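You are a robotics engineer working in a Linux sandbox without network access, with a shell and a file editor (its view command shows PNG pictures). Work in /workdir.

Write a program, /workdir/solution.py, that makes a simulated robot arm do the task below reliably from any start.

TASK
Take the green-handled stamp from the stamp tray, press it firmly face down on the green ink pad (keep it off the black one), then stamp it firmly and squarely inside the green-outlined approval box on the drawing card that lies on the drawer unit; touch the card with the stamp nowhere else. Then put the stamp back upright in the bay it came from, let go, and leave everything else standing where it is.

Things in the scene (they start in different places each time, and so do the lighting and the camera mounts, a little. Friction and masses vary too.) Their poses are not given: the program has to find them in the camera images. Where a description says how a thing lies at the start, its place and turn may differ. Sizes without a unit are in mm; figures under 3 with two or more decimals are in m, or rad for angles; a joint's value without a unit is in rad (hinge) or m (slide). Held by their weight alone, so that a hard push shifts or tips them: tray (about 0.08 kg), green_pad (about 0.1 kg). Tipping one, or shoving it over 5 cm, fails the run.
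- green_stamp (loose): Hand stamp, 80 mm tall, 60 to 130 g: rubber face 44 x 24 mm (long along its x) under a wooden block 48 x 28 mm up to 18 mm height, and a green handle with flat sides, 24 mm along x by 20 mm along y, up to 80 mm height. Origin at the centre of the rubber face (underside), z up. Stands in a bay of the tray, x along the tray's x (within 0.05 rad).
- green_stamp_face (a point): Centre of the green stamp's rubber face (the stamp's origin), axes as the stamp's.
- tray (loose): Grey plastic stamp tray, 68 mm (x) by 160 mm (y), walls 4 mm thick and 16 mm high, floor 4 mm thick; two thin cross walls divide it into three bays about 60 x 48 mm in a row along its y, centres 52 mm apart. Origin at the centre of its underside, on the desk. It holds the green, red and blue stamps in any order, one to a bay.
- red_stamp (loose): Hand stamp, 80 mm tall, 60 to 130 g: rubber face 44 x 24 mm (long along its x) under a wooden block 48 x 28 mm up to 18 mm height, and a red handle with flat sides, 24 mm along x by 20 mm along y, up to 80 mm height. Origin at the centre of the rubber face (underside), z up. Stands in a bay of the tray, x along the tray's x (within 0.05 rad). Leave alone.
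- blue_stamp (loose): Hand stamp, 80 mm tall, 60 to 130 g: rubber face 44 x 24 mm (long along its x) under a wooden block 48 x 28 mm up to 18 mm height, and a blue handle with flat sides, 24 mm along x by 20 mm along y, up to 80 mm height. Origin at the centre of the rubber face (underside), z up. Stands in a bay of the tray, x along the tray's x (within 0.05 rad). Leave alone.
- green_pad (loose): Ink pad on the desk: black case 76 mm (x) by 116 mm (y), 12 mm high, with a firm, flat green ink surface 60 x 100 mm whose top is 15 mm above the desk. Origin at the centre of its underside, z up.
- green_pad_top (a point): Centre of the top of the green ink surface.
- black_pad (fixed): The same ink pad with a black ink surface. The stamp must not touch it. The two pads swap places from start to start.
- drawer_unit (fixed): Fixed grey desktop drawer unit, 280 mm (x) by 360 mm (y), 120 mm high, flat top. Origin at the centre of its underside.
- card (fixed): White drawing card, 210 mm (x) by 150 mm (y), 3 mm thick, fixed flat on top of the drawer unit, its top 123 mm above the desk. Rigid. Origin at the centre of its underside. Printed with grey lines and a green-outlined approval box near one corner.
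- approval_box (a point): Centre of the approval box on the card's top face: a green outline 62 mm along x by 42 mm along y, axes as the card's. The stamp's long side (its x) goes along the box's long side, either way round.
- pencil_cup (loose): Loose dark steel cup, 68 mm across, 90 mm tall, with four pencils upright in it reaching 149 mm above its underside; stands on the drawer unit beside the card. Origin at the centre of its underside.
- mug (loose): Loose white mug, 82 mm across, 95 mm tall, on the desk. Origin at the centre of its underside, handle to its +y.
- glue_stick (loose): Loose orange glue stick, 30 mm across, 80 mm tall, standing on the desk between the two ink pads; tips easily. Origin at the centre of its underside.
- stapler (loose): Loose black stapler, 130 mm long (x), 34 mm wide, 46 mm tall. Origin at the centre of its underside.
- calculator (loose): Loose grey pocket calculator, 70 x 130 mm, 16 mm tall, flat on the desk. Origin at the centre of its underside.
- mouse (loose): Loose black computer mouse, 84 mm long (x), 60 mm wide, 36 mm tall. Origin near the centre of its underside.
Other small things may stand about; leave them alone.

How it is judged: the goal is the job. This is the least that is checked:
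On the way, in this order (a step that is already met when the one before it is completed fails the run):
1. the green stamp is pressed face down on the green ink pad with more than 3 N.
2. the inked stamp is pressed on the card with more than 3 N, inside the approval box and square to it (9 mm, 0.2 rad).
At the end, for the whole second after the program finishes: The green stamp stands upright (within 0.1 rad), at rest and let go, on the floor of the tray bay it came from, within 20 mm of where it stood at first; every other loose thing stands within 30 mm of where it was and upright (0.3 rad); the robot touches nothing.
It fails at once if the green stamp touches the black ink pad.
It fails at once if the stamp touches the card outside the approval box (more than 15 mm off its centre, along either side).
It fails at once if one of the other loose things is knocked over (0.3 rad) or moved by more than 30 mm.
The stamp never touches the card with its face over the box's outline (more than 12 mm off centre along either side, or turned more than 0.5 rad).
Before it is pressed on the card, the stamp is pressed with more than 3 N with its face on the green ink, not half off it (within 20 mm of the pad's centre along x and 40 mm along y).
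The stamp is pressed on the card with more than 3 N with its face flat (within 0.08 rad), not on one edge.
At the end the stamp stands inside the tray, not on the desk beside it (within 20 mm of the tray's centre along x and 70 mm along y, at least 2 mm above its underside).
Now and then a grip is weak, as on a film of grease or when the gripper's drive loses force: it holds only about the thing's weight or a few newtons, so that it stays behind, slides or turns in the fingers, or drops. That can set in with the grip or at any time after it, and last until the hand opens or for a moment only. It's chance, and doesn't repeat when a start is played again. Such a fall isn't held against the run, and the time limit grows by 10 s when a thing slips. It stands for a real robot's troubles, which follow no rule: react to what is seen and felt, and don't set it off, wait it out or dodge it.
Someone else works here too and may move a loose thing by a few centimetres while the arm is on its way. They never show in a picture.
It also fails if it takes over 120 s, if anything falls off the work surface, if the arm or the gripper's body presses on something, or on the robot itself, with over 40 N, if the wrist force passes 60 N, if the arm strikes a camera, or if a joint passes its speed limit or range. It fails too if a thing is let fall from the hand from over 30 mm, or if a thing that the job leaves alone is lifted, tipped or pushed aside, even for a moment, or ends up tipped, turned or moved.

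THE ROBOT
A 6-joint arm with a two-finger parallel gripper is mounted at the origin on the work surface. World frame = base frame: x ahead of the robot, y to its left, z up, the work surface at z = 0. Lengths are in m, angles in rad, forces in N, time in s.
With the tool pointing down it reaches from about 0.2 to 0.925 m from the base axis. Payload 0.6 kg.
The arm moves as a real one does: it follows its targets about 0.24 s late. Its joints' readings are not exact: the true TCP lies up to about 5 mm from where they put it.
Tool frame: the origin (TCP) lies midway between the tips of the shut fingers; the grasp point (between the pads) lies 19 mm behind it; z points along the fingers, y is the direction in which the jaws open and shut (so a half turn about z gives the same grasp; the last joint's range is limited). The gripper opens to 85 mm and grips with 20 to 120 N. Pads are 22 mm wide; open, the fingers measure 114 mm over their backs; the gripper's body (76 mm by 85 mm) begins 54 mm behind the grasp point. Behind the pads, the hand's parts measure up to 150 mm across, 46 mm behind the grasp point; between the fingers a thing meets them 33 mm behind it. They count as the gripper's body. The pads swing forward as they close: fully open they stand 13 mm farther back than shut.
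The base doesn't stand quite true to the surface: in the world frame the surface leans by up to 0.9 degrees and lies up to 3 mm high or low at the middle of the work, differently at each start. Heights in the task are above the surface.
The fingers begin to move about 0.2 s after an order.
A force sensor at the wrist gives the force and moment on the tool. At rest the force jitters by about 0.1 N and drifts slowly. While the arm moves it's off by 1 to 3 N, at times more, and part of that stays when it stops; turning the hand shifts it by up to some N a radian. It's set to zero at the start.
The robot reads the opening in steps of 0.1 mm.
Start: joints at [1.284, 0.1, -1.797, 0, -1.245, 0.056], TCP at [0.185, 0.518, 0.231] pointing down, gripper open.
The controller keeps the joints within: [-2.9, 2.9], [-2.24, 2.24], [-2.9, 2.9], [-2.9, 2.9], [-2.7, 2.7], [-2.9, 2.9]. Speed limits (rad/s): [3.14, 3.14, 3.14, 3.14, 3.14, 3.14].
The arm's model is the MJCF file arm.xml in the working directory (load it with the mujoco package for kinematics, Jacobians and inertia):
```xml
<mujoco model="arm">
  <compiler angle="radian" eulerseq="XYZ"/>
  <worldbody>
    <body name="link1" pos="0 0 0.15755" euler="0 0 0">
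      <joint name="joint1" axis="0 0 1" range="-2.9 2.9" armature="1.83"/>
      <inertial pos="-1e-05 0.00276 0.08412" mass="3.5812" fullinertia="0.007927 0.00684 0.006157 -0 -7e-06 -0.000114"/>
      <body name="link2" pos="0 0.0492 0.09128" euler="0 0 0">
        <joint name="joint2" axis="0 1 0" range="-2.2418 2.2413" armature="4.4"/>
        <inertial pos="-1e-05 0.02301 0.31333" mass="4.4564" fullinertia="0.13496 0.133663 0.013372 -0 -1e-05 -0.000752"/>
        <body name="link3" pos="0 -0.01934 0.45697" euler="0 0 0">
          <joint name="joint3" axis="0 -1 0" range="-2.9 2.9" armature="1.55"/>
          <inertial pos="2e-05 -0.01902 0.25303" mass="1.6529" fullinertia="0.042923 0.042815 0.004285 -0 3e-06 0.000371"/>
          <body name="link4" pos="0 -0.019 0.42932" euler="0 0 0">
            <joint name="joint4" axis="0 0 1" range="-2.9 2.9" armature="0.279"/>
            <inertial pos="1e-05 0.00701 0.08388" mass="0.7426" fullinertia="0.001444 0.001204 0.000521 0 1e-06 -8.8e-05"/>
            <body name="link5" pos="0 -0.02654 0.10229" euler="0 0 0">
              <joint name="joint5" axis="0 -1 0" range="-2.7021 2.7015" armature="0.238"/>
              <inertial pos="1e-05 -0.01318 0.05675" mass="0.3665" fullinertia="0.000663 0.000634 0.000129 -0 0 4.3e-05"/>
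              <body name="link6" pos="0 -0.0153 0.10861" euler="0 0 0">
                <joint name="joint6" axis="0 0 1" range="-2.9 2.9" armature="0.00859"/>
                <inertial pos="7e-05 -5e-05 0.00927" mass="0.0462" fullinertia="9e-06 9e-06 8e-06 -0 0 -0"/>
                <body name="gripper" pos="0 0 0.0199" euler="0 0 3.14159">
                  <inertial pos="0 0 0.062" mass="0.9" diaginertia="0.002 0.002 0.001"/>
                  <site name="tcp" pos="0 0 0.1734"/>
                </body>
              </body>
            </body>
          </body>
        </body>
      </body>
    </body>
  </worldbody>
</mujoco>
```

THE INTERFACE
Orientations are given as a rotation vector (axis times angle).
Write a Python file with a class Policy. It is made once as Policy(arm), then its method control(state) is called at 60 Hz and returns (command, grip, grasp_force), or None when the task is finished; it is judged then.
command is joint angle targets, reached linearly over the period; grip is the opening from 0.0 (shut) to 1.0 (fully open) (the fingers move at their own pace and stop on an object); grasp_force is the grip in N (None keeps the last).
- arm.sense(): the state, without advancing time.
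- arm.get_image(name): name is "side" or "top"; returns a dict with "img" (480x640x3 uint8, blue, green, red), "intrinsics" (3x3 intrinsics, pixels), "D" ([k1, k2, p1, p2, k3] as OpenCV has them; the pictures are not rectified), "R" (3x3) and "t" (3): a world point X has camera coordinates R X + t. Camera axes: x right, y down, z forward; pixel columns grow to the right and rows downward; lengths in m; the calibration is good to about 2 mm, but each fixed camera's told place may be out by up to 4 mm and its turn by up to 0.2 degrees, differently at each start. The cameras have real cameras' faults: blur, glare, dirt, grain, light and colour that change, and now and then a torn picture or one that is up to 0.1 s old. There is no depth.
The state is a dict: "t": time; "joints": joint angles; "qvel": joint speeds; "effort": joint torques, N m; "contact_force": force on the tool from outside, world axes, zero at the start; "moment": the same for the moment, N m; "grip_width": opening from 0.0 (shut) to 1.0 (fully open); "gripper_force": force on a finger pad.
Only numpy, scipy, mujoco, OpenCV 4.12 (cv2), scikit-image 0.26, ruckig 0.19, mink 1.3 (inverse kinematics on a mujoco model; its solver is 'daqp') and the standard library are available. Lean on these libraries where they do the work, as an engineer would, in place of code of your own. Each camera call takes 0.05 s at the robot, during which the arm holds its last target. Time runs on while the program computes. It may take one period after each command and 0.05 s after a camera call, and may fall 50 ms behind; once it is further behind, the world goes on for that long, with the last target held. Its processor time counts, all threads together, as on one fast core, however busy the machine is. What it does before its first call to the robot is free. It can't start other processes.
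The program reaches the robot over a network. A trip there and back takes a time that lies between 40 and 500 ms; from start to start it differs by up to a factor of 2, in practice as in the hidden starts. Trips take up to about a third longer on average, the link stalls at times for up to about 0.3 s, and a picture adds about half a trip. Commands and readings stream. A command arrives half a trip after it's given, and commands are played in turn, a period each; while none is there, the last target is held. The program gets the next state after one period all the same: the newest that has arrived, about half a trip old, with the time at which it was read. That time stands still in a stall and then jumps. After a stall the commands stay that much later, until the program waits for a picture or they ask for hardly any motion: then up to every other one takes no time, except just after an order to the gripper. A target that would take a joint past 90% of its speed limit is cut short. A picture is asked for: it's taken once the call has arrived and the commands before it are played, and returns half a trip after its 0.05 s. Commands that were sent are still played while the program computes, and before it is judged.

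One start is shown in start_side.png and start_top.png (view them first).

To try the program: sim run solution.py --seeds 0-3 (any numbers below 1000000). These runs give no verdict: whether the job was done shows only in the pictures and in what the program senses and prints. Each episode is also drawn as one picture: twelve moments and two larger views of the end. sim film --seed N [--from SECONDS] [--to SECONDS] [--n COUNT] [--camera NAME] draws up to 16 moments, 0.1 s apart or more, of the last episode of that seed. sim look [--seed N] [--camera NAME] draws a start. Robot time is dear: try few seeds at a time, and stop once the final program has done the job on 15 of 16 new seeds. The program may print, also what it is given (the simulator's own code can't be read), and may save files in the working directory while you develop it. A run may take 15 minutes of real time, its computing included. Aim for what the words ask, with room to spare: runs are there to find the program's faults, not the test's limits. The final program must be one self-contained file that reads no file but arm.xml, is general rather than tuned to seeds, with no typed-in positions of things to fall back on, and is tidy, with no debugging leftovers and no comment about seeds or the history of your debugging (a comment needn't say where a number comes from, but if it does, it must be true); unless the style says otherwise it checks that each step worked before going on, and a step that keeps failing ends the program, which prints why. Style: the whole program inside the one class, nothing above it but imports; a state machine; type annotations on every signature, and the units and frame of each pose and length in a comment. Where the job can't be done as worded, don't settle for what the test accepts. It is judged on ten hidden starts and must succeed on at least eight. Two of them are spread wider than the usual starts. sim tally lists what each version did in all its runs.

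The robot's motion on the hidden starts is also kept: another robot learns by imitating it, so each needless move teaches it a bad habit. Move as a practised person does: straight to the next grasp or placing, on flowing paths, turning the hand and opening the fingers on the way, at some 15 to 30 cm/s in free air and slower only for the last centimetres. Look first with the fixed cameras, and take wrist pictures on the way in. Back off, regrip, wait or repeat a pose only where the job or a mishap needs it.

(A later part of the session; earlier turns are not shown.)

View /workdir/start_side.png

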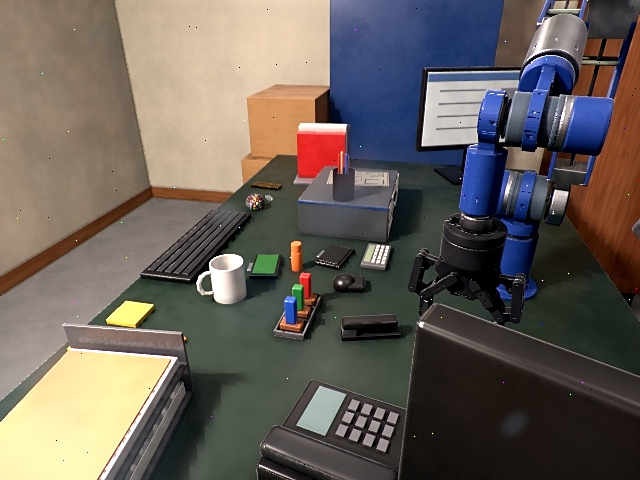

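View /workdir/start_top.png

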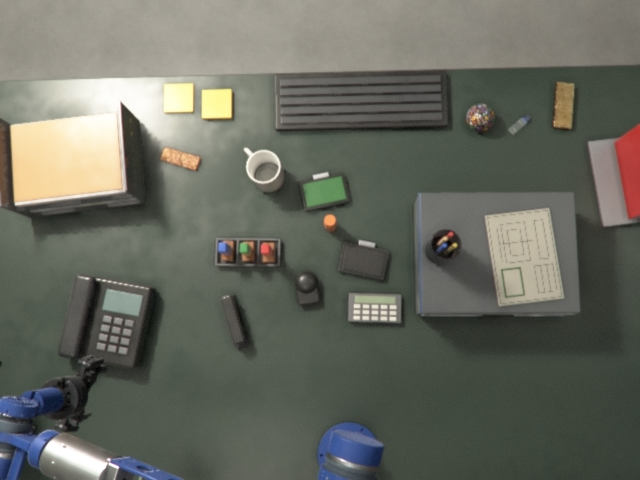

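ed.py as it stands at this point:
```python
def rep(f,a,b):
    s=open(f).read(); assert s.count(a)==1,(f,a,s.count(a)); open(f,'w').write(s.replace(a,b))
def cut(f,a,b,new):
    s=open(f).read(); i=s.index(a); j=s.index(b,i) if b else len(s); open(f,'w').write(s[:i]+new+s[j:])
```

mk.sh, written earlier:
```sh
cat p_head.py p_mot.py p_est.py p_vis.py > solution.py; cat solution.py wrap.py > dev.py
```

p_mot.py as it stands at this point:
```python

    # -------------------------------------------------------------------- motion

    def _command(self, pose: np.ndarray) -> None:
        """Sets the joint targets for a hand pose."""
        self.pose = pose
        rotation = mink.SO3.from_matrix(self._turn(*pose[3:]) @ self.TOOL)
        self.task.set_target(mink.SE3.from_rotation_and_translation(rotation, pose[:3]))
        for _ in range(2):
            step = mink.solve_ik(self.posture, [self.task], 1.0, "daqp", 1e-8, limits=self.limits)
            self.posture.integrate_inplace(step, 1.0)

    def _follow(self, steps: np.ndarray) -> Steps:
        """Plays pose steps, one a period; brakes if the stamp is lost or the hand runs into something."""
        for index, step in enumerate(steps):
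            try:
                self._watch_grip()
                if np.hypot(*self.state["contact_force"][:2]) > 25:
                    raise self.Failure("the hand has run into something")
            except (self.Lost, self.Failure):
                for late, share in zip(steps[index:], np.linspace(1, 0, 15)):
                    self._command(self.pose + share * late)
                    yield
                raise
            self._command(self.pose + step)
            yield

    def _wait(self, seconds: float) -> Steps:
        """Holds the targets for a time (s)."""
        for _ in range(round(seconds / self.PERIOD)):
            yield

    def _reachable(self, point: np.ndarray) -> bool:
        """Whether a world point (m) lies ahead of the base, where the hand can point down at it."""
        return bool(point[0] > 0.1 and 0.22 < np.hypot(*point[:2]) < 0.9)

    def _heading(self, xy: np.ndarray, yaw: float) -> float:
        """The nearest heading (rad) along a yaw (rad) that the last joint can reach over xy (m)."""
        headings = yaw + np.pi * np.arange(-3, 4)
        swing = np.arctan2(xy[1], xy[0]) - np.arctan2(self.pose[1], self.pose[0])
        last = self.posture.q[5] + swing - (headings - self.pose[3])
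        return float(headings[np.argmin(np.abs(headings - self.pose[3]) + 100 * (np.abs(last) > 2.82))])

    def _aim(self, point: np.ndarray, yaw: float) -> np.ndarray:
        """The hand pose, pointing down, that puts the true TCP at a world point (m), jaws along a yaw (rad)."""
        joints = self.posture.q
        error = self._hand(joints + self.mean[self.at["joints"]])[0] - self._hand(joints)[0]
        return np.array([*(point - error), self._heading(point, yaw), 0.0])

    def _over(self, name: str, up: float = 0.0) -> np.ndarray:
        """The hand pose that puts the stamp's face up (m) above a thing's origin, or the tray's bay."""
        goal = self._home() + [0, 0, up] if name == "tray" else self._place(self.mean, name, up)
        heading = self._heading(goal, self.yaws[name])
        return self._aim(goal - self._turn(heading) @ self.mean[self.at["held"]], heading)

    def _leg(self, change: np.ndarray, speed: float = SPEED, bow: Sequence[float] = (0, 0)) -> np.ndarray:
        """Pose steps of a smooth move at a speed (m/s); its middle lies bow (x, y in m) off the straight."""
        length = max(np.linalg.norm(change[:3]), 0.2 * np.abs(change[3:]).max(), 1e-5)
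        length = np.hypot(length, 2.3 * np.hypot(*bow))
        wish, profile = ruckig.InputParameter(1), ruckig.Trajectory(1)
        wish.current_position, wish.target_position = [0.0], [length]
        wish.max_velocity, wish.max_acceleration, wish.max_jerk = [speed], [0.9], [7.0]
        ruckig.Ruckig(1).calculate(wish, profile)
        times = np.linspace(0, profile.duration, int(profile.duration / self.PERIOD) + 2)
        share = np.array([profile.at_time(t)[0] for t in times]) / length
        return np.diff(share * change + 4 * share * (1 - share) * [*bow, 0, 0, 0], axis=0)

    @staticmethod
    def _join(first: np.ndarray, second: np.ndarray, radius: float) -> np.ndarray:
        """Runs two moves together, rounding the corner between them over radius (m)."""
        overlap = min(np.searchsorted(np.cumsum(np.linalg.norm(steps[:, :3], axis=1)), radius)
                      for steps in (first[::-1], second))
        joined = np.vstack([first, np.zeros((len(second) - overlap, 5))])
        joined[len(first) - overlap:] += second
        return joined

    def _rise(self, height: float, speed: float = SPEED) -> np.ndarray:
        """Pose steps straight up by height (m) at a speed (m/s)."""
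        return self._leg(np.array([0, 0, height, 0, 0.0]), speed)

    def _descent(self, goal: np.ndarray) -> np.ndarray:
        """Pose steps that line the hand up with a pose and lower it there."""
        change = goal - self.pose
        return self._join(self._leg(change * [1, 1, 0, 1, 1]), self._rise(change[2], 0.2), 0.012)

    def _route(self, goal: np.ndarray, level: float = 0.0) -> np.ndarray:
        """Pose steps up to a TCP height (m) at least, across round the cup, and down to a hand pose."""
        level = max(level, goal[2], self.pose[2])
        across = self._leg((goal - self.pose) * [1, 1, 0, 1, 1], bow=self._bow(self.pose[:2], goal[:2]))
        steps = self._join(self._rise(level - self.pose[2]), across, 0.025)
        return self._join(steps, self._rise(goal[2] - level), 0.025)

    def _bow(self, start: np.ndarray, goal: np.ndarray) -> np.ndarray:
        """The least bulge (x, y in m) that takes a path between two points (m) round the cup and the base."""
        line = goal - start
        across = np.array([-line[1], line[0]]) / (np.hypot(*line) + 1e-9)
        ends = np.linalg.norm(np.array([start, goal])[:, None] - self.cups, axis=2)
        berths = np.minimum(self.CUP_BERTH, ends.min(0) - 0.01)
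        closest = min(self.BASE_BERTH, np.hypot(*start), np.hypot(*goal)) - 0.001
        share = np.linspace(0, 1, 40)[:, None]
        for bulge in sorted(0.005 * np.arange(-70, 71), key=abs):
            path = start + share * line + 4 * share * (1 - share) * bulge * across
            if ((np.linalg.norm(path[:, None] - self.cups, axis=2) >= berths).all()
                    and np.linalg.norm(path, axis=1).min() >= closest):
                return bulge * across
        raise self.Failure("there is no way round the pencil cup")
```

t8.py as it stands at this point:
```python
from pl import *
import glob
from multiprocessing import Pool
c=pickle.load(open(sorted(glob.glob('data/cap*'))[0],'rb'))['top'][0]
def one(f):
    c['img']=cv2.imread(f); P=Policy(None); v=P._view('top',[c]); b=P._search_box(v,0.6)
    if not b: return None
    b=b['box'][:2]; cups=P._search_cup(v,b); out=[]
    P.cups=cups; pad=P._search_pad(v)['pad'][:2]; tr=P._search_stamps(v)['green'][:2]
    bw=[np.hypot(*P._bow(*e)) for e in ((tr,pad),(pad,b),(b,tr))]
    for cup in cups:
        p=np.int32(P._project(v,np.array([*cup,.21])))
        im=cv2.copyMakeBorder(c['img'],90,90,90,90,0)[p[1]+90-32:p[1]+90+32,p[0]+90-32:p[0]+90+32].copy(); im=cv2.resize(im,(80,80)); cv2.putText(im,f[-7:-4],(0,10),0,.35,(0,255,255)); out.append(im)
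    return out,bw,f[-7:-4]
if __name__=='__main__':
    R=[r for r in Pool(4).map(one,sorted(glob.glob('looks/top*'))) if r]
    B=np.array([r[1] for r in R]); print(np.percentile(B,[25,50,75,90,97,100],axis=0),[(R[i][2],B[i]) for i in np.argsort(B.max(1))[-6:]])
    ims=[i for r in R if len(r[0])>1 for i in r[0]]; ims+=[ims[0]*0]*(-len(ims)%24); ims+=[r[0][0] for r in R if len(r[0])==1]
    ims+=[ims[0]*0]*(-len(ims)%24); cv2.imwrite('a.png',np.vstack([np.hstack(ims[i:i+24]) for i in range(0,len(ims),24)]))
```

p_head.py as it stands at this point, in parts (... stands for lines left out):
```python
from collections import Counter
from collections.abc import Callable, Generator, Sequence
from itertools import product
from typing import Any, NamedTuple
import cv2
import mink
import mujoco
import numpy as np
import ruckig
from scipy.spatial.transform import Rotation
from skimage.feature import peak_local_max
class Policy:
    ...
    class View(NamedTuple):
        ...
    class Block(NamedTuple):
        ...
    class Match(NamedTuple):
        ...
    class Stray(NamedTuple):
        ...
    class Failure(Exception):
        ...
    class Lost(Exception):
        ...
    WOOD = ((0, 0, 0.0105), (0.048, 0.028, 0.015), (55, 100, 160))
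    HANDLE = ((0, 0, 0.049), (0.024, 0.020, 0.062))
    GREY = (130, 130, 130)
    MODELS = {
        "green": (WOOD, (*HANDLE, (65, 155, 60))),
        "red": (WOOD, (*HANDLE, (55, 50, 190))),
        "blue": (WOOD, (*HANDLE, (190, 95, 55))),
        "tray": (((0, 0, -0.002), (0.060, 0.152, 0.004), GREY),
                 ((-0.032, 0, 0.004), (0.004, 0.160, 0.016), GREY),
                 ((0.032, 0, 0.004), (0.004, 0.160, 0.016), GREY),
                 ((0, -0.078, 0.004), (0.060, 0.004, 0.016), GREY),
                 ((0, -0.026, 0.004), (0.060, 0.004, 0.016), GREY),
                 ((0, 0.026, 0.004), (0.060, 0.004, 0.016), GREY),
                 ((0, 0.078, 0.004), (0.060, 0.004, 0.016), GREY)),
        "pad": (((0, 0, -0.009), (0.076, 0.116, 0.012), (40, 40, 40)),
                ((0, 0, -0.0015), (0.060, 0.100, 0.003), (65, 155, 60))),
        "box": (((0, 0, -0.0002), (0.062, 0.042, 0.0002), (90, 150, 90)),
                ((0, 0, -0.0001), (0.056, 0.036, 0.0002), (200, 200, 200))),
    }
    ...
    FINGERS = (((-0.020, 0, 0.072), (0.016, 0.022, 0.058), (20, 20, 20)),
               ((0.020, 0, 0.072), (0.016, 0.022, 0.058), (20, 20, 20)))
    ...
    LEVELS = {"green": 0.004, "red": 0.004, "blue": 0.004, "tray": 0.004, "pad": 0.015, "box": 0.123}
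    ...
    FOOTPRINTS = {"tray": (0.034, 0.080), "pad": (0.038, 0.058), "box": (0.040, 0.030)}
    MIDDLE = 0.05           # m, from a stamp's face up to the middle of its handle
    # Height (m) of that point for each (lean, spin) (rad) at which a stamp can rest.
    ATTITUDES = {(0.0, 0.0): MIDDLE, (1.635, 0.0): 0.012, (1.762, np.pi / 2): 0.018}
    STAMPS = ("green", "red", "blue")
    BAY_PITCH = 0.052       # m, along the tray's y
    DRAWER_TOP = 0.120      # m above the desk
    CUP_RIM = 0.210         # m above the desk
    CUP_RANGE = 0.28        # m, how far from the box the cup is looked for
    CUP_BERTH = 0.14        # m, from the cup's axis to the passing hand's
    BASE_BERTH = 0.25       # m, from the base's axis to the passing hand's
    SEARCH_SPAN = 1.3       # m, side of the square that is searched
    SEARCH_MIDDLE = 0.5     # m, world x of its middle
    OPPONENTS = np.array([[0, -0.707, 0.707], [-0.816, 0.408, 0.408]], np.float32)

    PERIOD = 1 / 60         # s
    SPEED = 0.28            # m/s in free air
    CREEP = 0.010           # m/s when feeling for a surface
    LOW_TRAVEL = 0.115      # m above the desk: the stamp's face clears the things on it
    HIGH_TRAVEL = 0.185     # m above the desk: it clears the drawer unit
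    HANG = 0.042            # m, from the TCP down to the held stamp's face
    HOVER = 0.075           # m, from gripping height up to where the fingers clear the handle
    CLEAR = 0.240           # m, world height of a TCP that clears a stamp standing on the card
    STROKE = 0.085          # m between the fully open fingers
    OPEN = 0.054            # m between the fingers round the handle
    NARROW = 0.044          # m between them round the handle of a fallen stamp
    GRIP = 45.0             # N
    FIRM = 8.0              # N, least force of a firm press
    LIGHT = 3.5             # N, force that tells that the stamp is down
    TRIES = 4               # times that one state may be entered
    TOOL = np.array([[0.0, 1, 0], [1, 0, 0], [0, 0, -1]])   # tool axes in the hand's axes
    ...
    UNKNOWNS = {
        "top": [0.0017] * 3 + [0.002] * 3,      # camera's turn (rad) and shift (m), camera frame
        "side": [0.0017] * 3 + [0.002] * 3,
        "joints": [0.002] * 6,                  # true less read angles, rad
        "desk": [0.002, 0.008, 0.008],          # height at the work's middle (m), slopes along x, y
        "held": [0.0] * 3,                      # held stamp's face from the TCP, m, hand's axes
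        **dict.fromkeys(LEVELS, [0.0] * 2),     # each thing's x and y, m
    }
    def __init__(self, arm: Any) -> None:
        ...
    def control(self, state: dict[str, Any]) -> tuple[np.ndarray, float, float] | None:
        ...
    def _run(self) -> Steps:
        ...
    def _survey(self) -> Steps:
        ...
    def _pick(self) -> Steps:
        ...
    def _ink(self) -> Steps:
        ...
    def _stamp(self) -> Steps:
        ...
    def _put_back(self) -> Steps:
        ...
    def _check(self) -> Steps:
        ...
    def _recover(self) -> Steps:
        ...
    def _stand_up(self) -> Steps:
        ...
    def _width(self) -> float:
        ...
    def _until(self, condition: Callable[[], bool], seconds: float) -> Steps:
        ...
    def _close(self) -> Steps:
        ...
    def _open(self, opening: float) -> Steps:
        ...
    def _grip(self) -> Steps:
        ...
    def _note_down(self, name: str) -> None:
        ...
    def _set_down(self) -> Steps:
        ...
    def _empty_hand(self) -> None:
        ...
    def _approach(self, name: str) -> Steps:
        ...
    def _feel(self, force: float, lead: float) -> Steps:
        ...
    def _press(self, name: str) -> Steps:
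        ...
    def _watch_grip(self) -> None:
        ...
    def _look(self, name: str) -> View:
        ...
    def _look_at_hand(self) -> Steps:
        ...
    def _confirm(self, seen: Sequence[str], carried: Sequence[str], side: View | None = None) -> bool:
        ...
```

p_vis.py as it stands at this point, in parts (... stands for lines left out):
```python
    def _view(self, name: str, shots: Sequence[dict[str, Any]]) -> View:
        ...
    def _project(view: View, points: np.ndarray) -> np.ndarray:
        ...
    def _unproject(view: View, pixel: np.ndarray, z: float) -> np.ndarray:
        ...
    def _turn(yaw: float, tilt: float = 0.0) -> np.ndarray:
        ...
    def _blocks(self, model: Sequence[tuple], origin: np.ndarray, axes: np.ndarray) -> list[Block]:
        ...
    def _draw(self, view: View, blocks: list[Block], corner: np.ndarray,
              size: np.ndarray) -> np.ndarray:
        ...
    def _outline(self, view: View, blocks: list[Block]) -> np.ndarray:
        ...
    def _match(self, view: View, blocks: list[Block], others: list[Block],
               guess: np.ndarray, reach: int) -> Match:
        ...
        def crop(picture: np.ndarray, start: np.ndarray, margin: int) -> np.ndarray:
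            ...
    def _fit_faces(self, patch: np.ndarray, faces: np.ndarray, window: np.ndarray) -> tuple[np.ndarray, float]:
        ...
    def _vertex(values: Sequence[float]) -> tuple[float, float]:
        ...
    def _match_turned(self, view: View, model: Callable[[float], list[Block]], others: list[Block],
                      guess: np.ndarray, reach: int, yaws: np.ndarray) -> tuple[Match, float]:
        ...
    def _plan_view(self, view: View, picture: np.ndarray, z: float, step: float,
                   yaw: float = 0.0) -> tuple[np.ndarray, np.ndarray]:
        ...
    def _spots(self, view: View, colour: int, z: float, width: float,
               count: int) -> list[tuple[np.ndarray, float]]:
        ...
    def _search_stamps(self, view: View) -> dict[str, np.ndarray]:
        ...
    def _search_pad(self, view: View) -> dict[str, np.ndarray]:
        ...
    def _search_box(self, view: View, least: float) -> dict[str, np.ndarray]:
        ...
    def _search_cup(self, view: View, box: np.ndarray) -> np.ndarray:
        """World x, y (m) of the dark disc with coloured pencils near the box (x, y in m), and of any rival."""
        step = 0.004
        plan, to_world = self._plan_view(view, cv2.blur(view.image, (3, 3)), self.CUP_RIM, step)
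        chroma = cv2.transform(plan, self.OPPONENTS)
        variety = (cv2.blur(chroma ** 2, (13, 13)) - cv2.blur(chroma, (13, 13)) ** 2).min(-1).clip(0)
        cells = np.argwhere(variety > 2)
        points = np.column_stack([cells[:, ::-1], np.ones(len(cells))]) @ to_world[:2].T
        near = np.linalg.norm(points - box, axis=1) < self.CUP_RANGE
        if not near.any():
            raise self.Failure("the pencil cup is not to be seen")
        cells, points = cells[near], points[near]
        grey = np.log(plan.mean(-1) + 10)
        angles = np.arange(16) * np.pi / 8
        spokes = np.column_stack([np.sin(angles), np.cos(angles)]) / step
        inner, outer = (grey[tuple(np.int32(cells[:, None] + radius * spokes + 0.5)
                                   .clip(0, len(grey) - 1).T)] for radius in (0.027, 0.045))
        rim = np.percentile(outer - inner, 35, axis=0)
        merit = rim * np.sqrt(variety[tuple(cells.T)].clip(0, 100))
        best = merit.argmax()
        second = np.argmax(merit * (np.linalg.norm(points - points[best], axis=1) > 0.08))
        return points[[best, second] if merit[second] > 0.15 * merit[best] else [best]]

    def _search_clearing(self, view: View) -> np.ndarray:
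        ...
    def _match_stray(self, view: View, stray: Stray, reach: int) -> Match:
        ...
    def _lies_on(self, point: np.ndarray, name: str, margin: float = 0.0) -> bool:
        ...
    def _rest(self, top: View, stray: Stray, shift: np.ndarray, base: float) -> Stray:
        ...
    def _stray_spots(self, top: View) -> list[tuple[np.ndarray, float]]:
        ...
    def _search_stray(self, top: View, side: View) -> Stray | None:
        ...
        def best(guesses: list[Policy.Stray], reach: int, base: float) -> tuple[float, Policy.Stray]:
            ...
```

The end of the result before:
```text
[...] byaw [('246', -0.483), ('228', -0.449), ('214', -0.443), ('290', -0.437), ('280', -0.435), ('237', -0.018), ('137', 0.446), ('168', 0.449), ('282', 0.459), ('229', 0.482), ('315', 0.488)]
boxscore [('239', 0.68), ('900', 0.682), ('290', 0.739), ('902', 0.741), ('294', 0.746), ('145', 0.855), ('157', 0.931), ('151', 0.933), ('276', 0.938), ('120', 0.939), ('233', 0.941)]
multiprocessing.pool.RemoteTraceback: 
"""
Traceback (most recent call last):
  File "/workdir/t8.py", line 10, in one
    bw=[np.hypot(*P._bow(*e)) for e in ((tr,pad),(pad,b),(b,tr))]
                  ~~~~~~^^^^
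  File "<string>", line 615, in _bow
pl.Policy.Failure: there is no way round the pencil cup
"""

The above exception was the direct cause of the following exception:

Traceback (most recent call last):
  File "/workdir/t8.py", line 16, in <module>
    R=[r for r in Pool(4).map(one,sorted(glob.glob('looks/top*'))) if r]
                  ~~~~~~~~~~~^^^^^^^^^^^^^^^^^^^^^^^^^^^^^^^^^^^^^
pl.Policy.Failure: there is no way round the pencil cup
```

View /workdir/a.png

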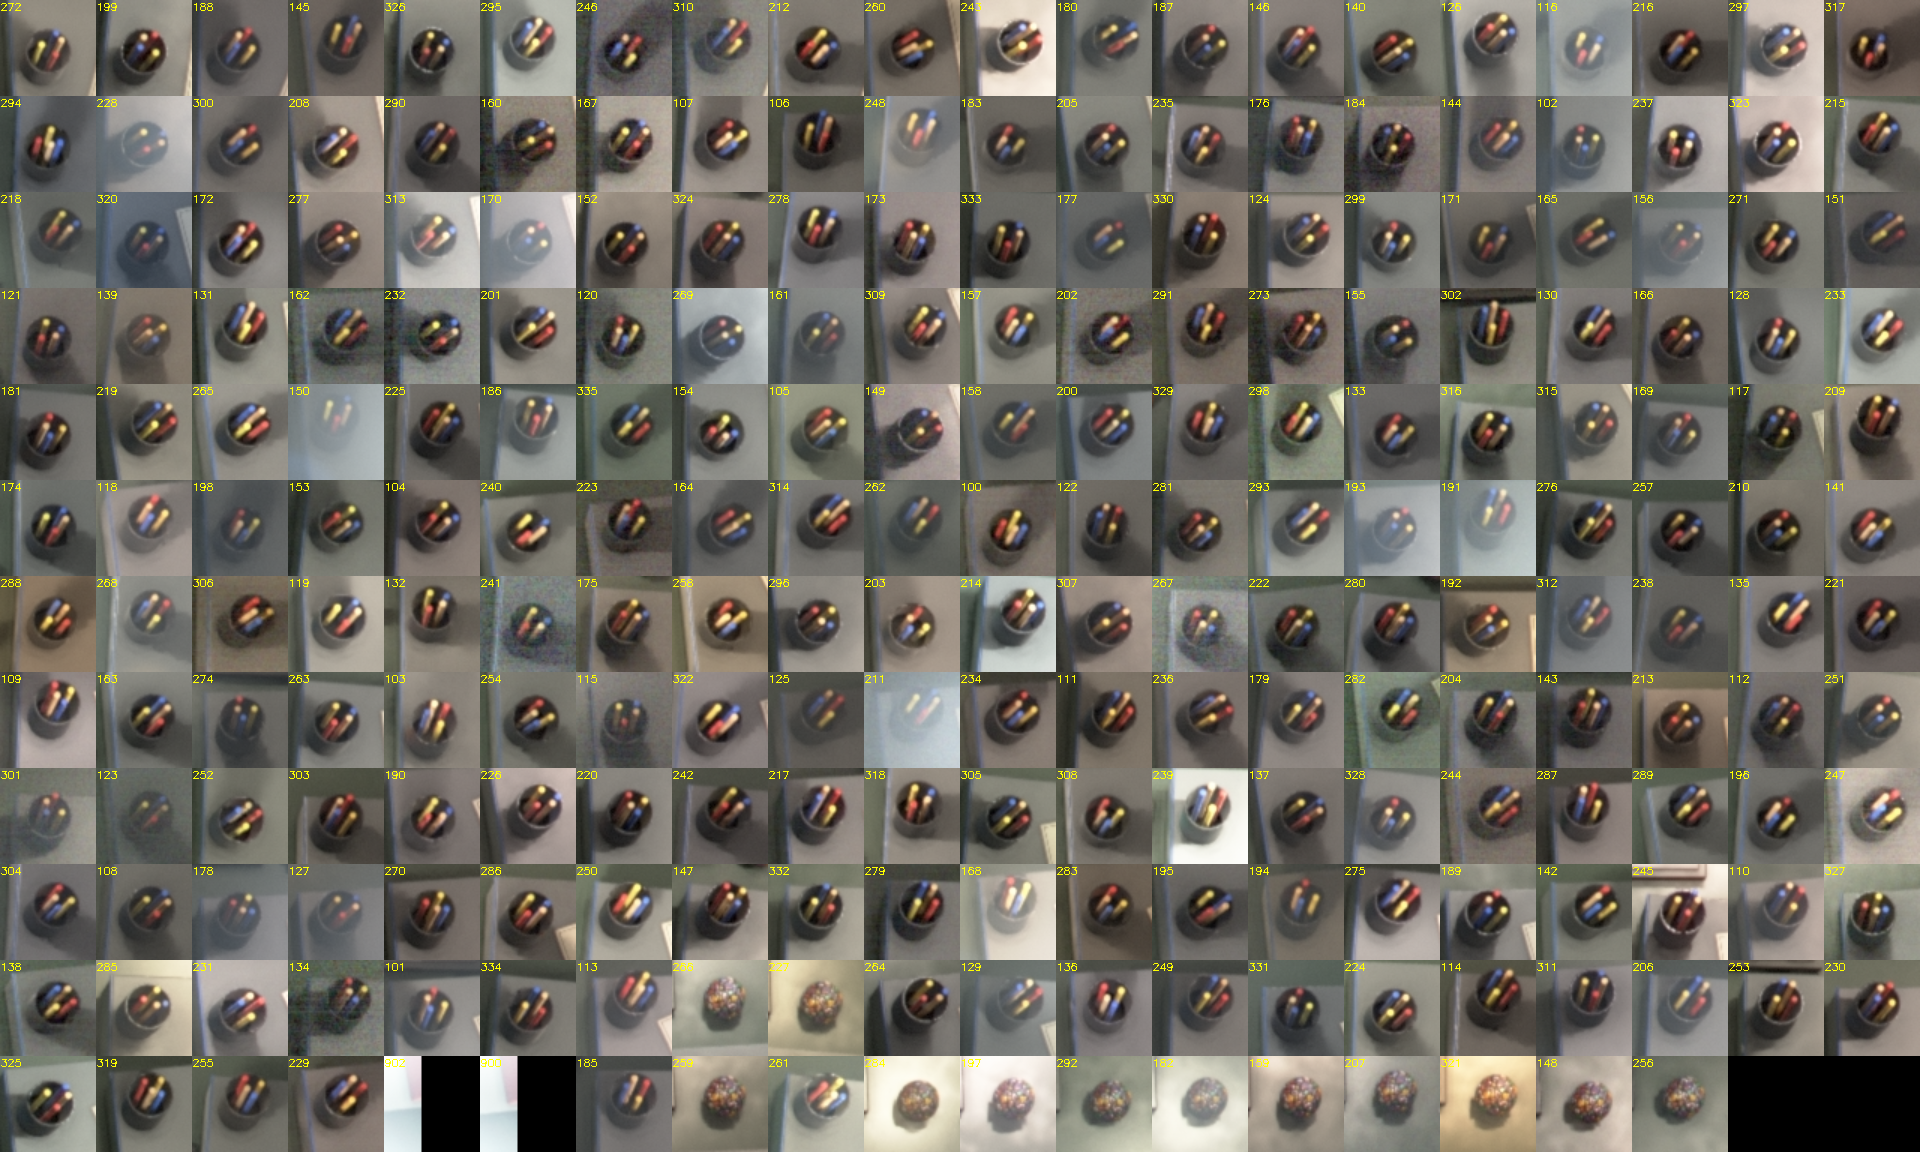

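```bash
cd /workdir; python - <<'E'
from ed import *
cut('p_mot.py','    def _route(',None,'''    def _route(self, goal: np.ndarray, level: float = 0.0) -> np.ndarray:
        """Pose steps up to a TCP height (m) at least, across, round or over the cup, and down to a pose."""
        level = max(level, goal[2], self.pose[2])
        bow = self._bow(self.pose[:2], goal[:2], self.cups, self.CUP_BERTH, 0.17)
        if bow is None:
            level = max(level, self.OVER_CUP + self.HANG)
            bow = self._bow(self.pose[:2], goal[:2], np.zeros((1, 2)), self.BASE_BERTH, 0.5)
        across = self._leg((goal - self.pose) * [1, 1, 0, 1, 1], bow=bow)
        steps = self._join(self._rise(level - self.pose[2]), across, 0.025)
        return self._join(steps, self._rise(goal[2] - level), 0.025)

    def _bow(self, start: np.ndarray, goal: np.ndarray, things: np.ndarray, berth: float,
             most: float) -> np.ndarray | None:
        """The least bulge, up to most (m), that keeps a path a berth (m) from things and clear of the base.

        The ends, the things and the bulge are world x and y (m).
        """
        line = goal - start
        across = np.array([-line[1], line[0]]) / (np.hypot(*line) + 1e-9)
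        things = np.vstack([things, [0, 0]])
        ends = np.linalg.norm(np.array([start, goal])[:, None] - things, axis=2).min(0)
        berths = np.minimum([berth] * (len(things) - 1) + [self.BASE_BERTH], ends - 0.01)
        share = np.linspace(0, 1, 40)[:, None]
        for bulge in sorted(np.linspace(-most, most, 69), key=abs):
            path = start + share * line + 4 * share * (1 - share) * bulge * across
            if (np.linalg.norm(path[:, None] - things, axis=2) >= berths).all():
                return bulge * across
        return None
''')
rep('p_head.py','''    HANG = ''','''    OVER_CUP = 0.300        # m above the desk: it clears the pencils
    HANG = ''')
E
sh mk.sh; sed -i 's/bw=\[np.hypot(\*P._bow(\*e)) for e in/bw=[(lambda b:1 if b is None else np.hypot(*b))(P._bow(*e,cups,.14,.17)) for e in/; s/print(np.percentile/print((B==1).sum(0),np.percentile/' t8.py; OMP_NUM_THREADS=1 python t8.py
```

```text
[ 0 48 65] [[0.     0.0625 0.0625]
 [0.     0.11   0.11  ]
 [0.     0.165  1.    ]
 [0.     1.     1.    ]
 [0.     1.     1.    ]
 [0.005  1.     1.    ]] [('298', array([0.   , 0.135, 1.   ])), ('297', array([0., 1., 1.])), ('296', array([0., 1., 1.])), ('331', array([0.   , 1.   , 0.105])), ('333', array([0., 1., 1.])), ('335', array([0.  , 1.  , 0.13]))]
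```

```bash
cd /workdir; sed -i 's/CUP_BERTH = 0.14 /CUP_BERTH = 0.115/' p_head.py; sh mk.sh; sed -i 's/cups,.14,/cups,.115,/' t8.py;  OMP_NUM_THREADS=1 python t8.py
```

View /workdir/a.png

```text
[ 0 13 20] [[0.     0.0325 0.025 ]
 [0.     0.075  0.07  ]
 [0.     0.1125 0.12  ]
 [0.     0.145  0.16  ]
 [0.     1.     1.    ]
 [0.005  1.     1.    ]] [('269', array([0.  , 0.11, 1.  ])), ('268', array([0.   , 0.125, 1.   ])), ('302', array([0., 1., 1.])), ('318', array([0.  , 1.  , 0.13])), ('310', array([0., 1., 1.])), ('333', array([0., 1., 1.]))]
```

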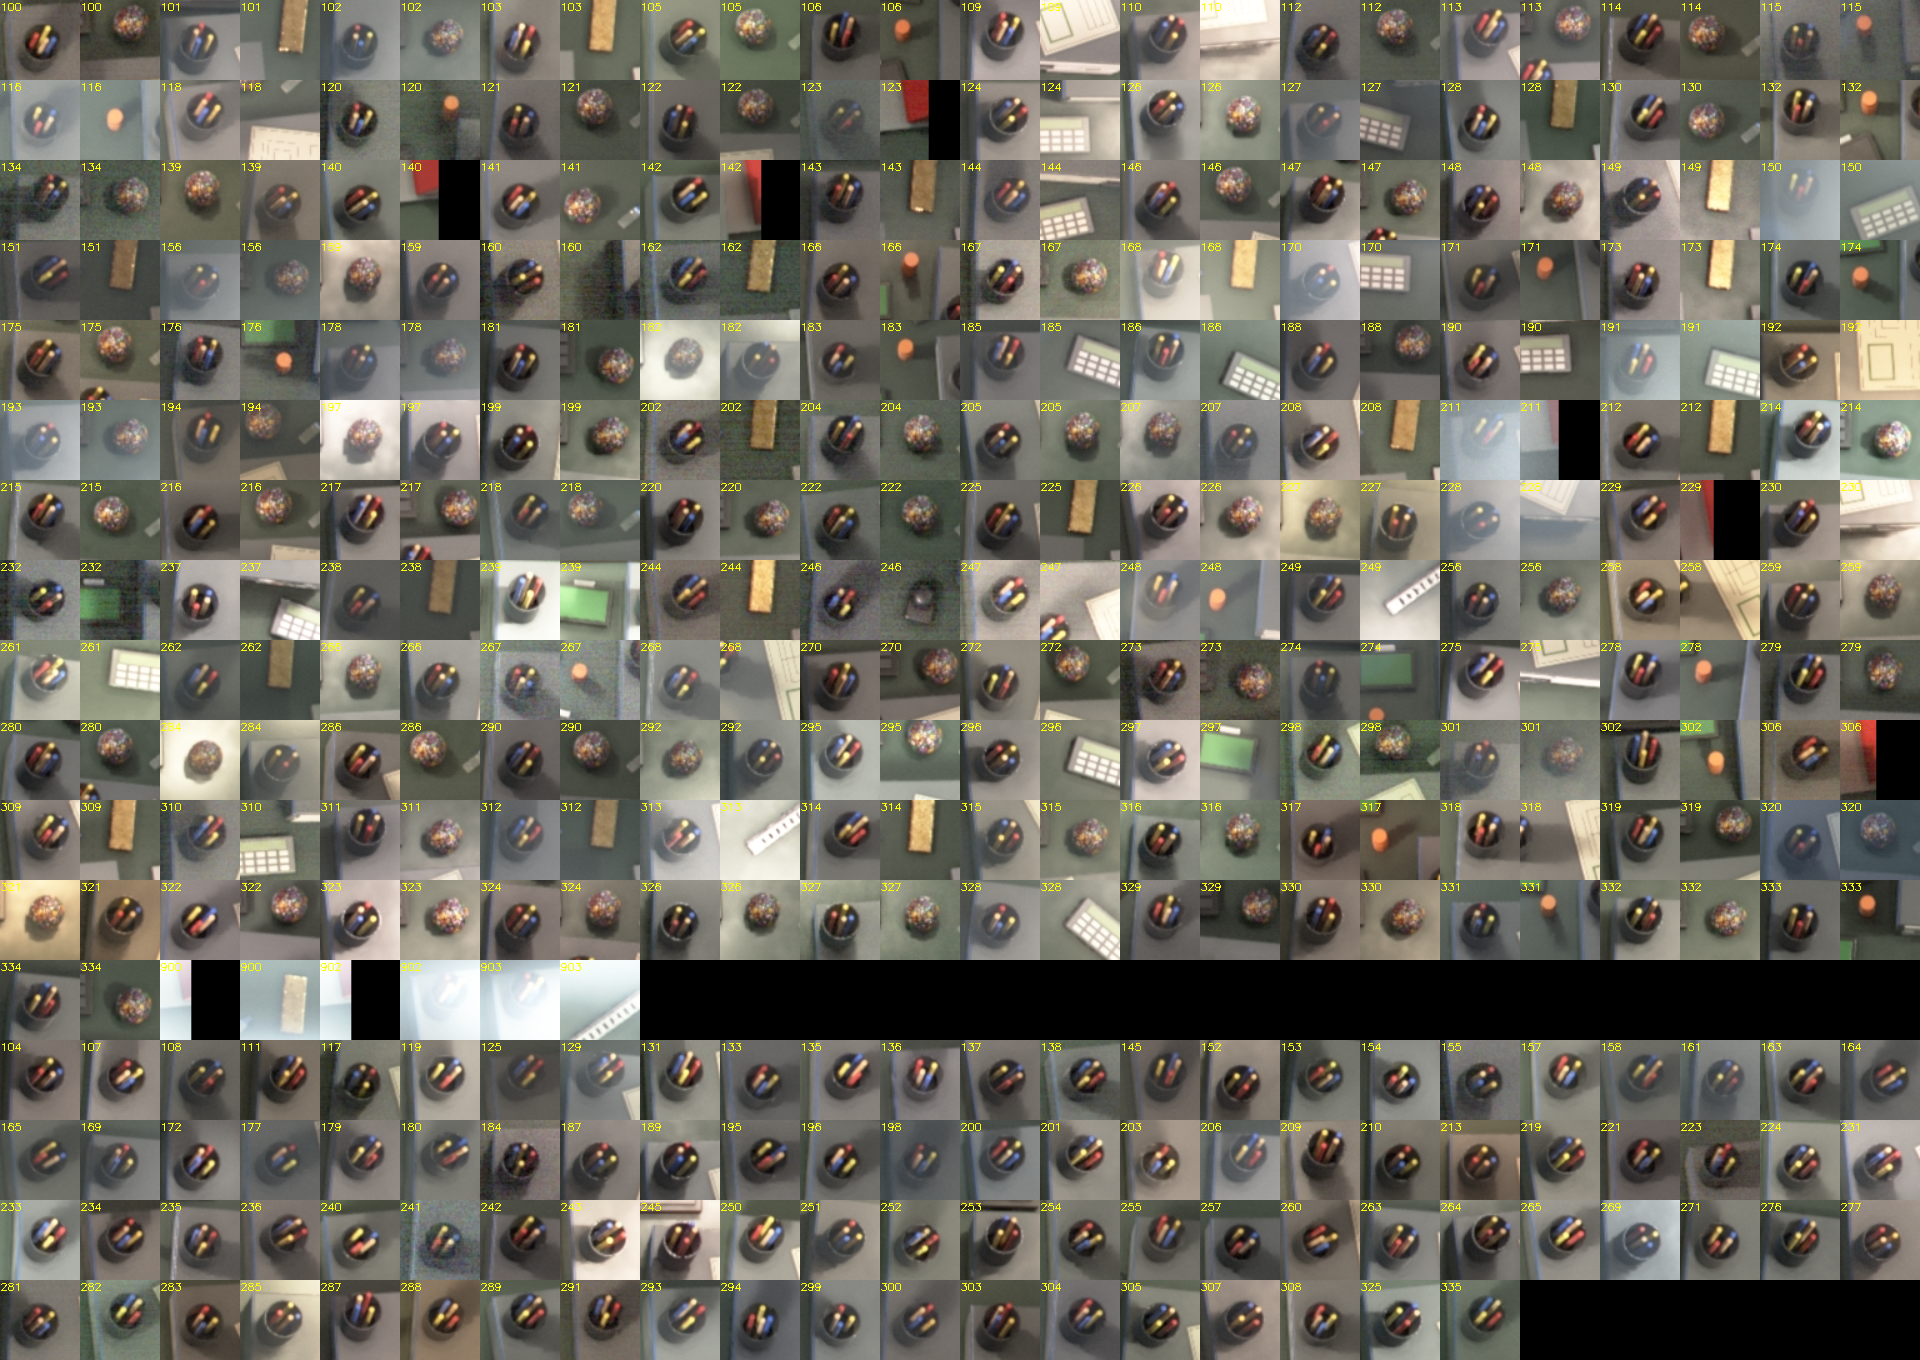

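```bash
cd /workdir; python - <<'E'
from ed import *
rep('p_vis.py','''        near = np.linalg.norm(points - box, axis=1) < self.CUP_RANGE
        if not near.any():
            raise self.Failure("the pencil cup is not to be seen")
        cells, points = cells[near], points[near]
''','''        ranges = np.linalg.norm(points - box, axis=1)
        near = (self.CUP_RANGE[0] < ranges) & (ranges < self.CUP_RANGE[1])
        if not near.any():
            raise self.Failure("the pencil cup is not to be seen")
        cells, points, ranges = cells[near], points[near], ranges[near]
''')
rep('p_vis.py','''        second = np.argmax(merit * (np.linalg.norm(points - points[best], axis=1) > 0.08))
        return points[[best, second] if merit[second] > 0.15 * merit[best] else [best]]
''','''        rivals = merit * (np.linalg.norm(points - points[best], axis=1) > 0.1) * (ranges < ranges[best] + 0.01)
        return points[[best, rivals.argmax()] if rivals.max() > 0.25 * merit[best] else [best]]
''')
rep('p_vis.py','near the box (x, y in m), and of any rival."""','near the box (x, y in m).\n\n        A second such place is returned too if it is about as near the box or nearer.\n        """')
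rep('p_head.py','CUP_RANGE = 0.28        # m, how far from the box the cup is looked for','CUP_RANGE = (0.09, 0.28)    # m, how near the box and how far from it the cup is looked for')
E
sh mk.sh; OMP_NUM_THREADS=1 python t8.py
```

View /workdir/a.png

```text
[ 0  5 11] [[0.    0.03  0.02 ]
 [0.    0.07  0.06 ]
 [0.    0.105 0.105]
 [0.    0.13  0.14 ]
 [0.    0.155 1.   ]
 [0.    1.    1.   ]] [('260', array([0.   , 0.135, 1.   ])), ('266', array([0.  , 1.  , 0.08])), ('269', array([0.  , 0.11, 1.  ])), ('243', array([0.  , 0.11, 1.  ])), ('228', array([0.   , 0.075, 1.   ])), ('903', array([0., 1., 1.]))]
```

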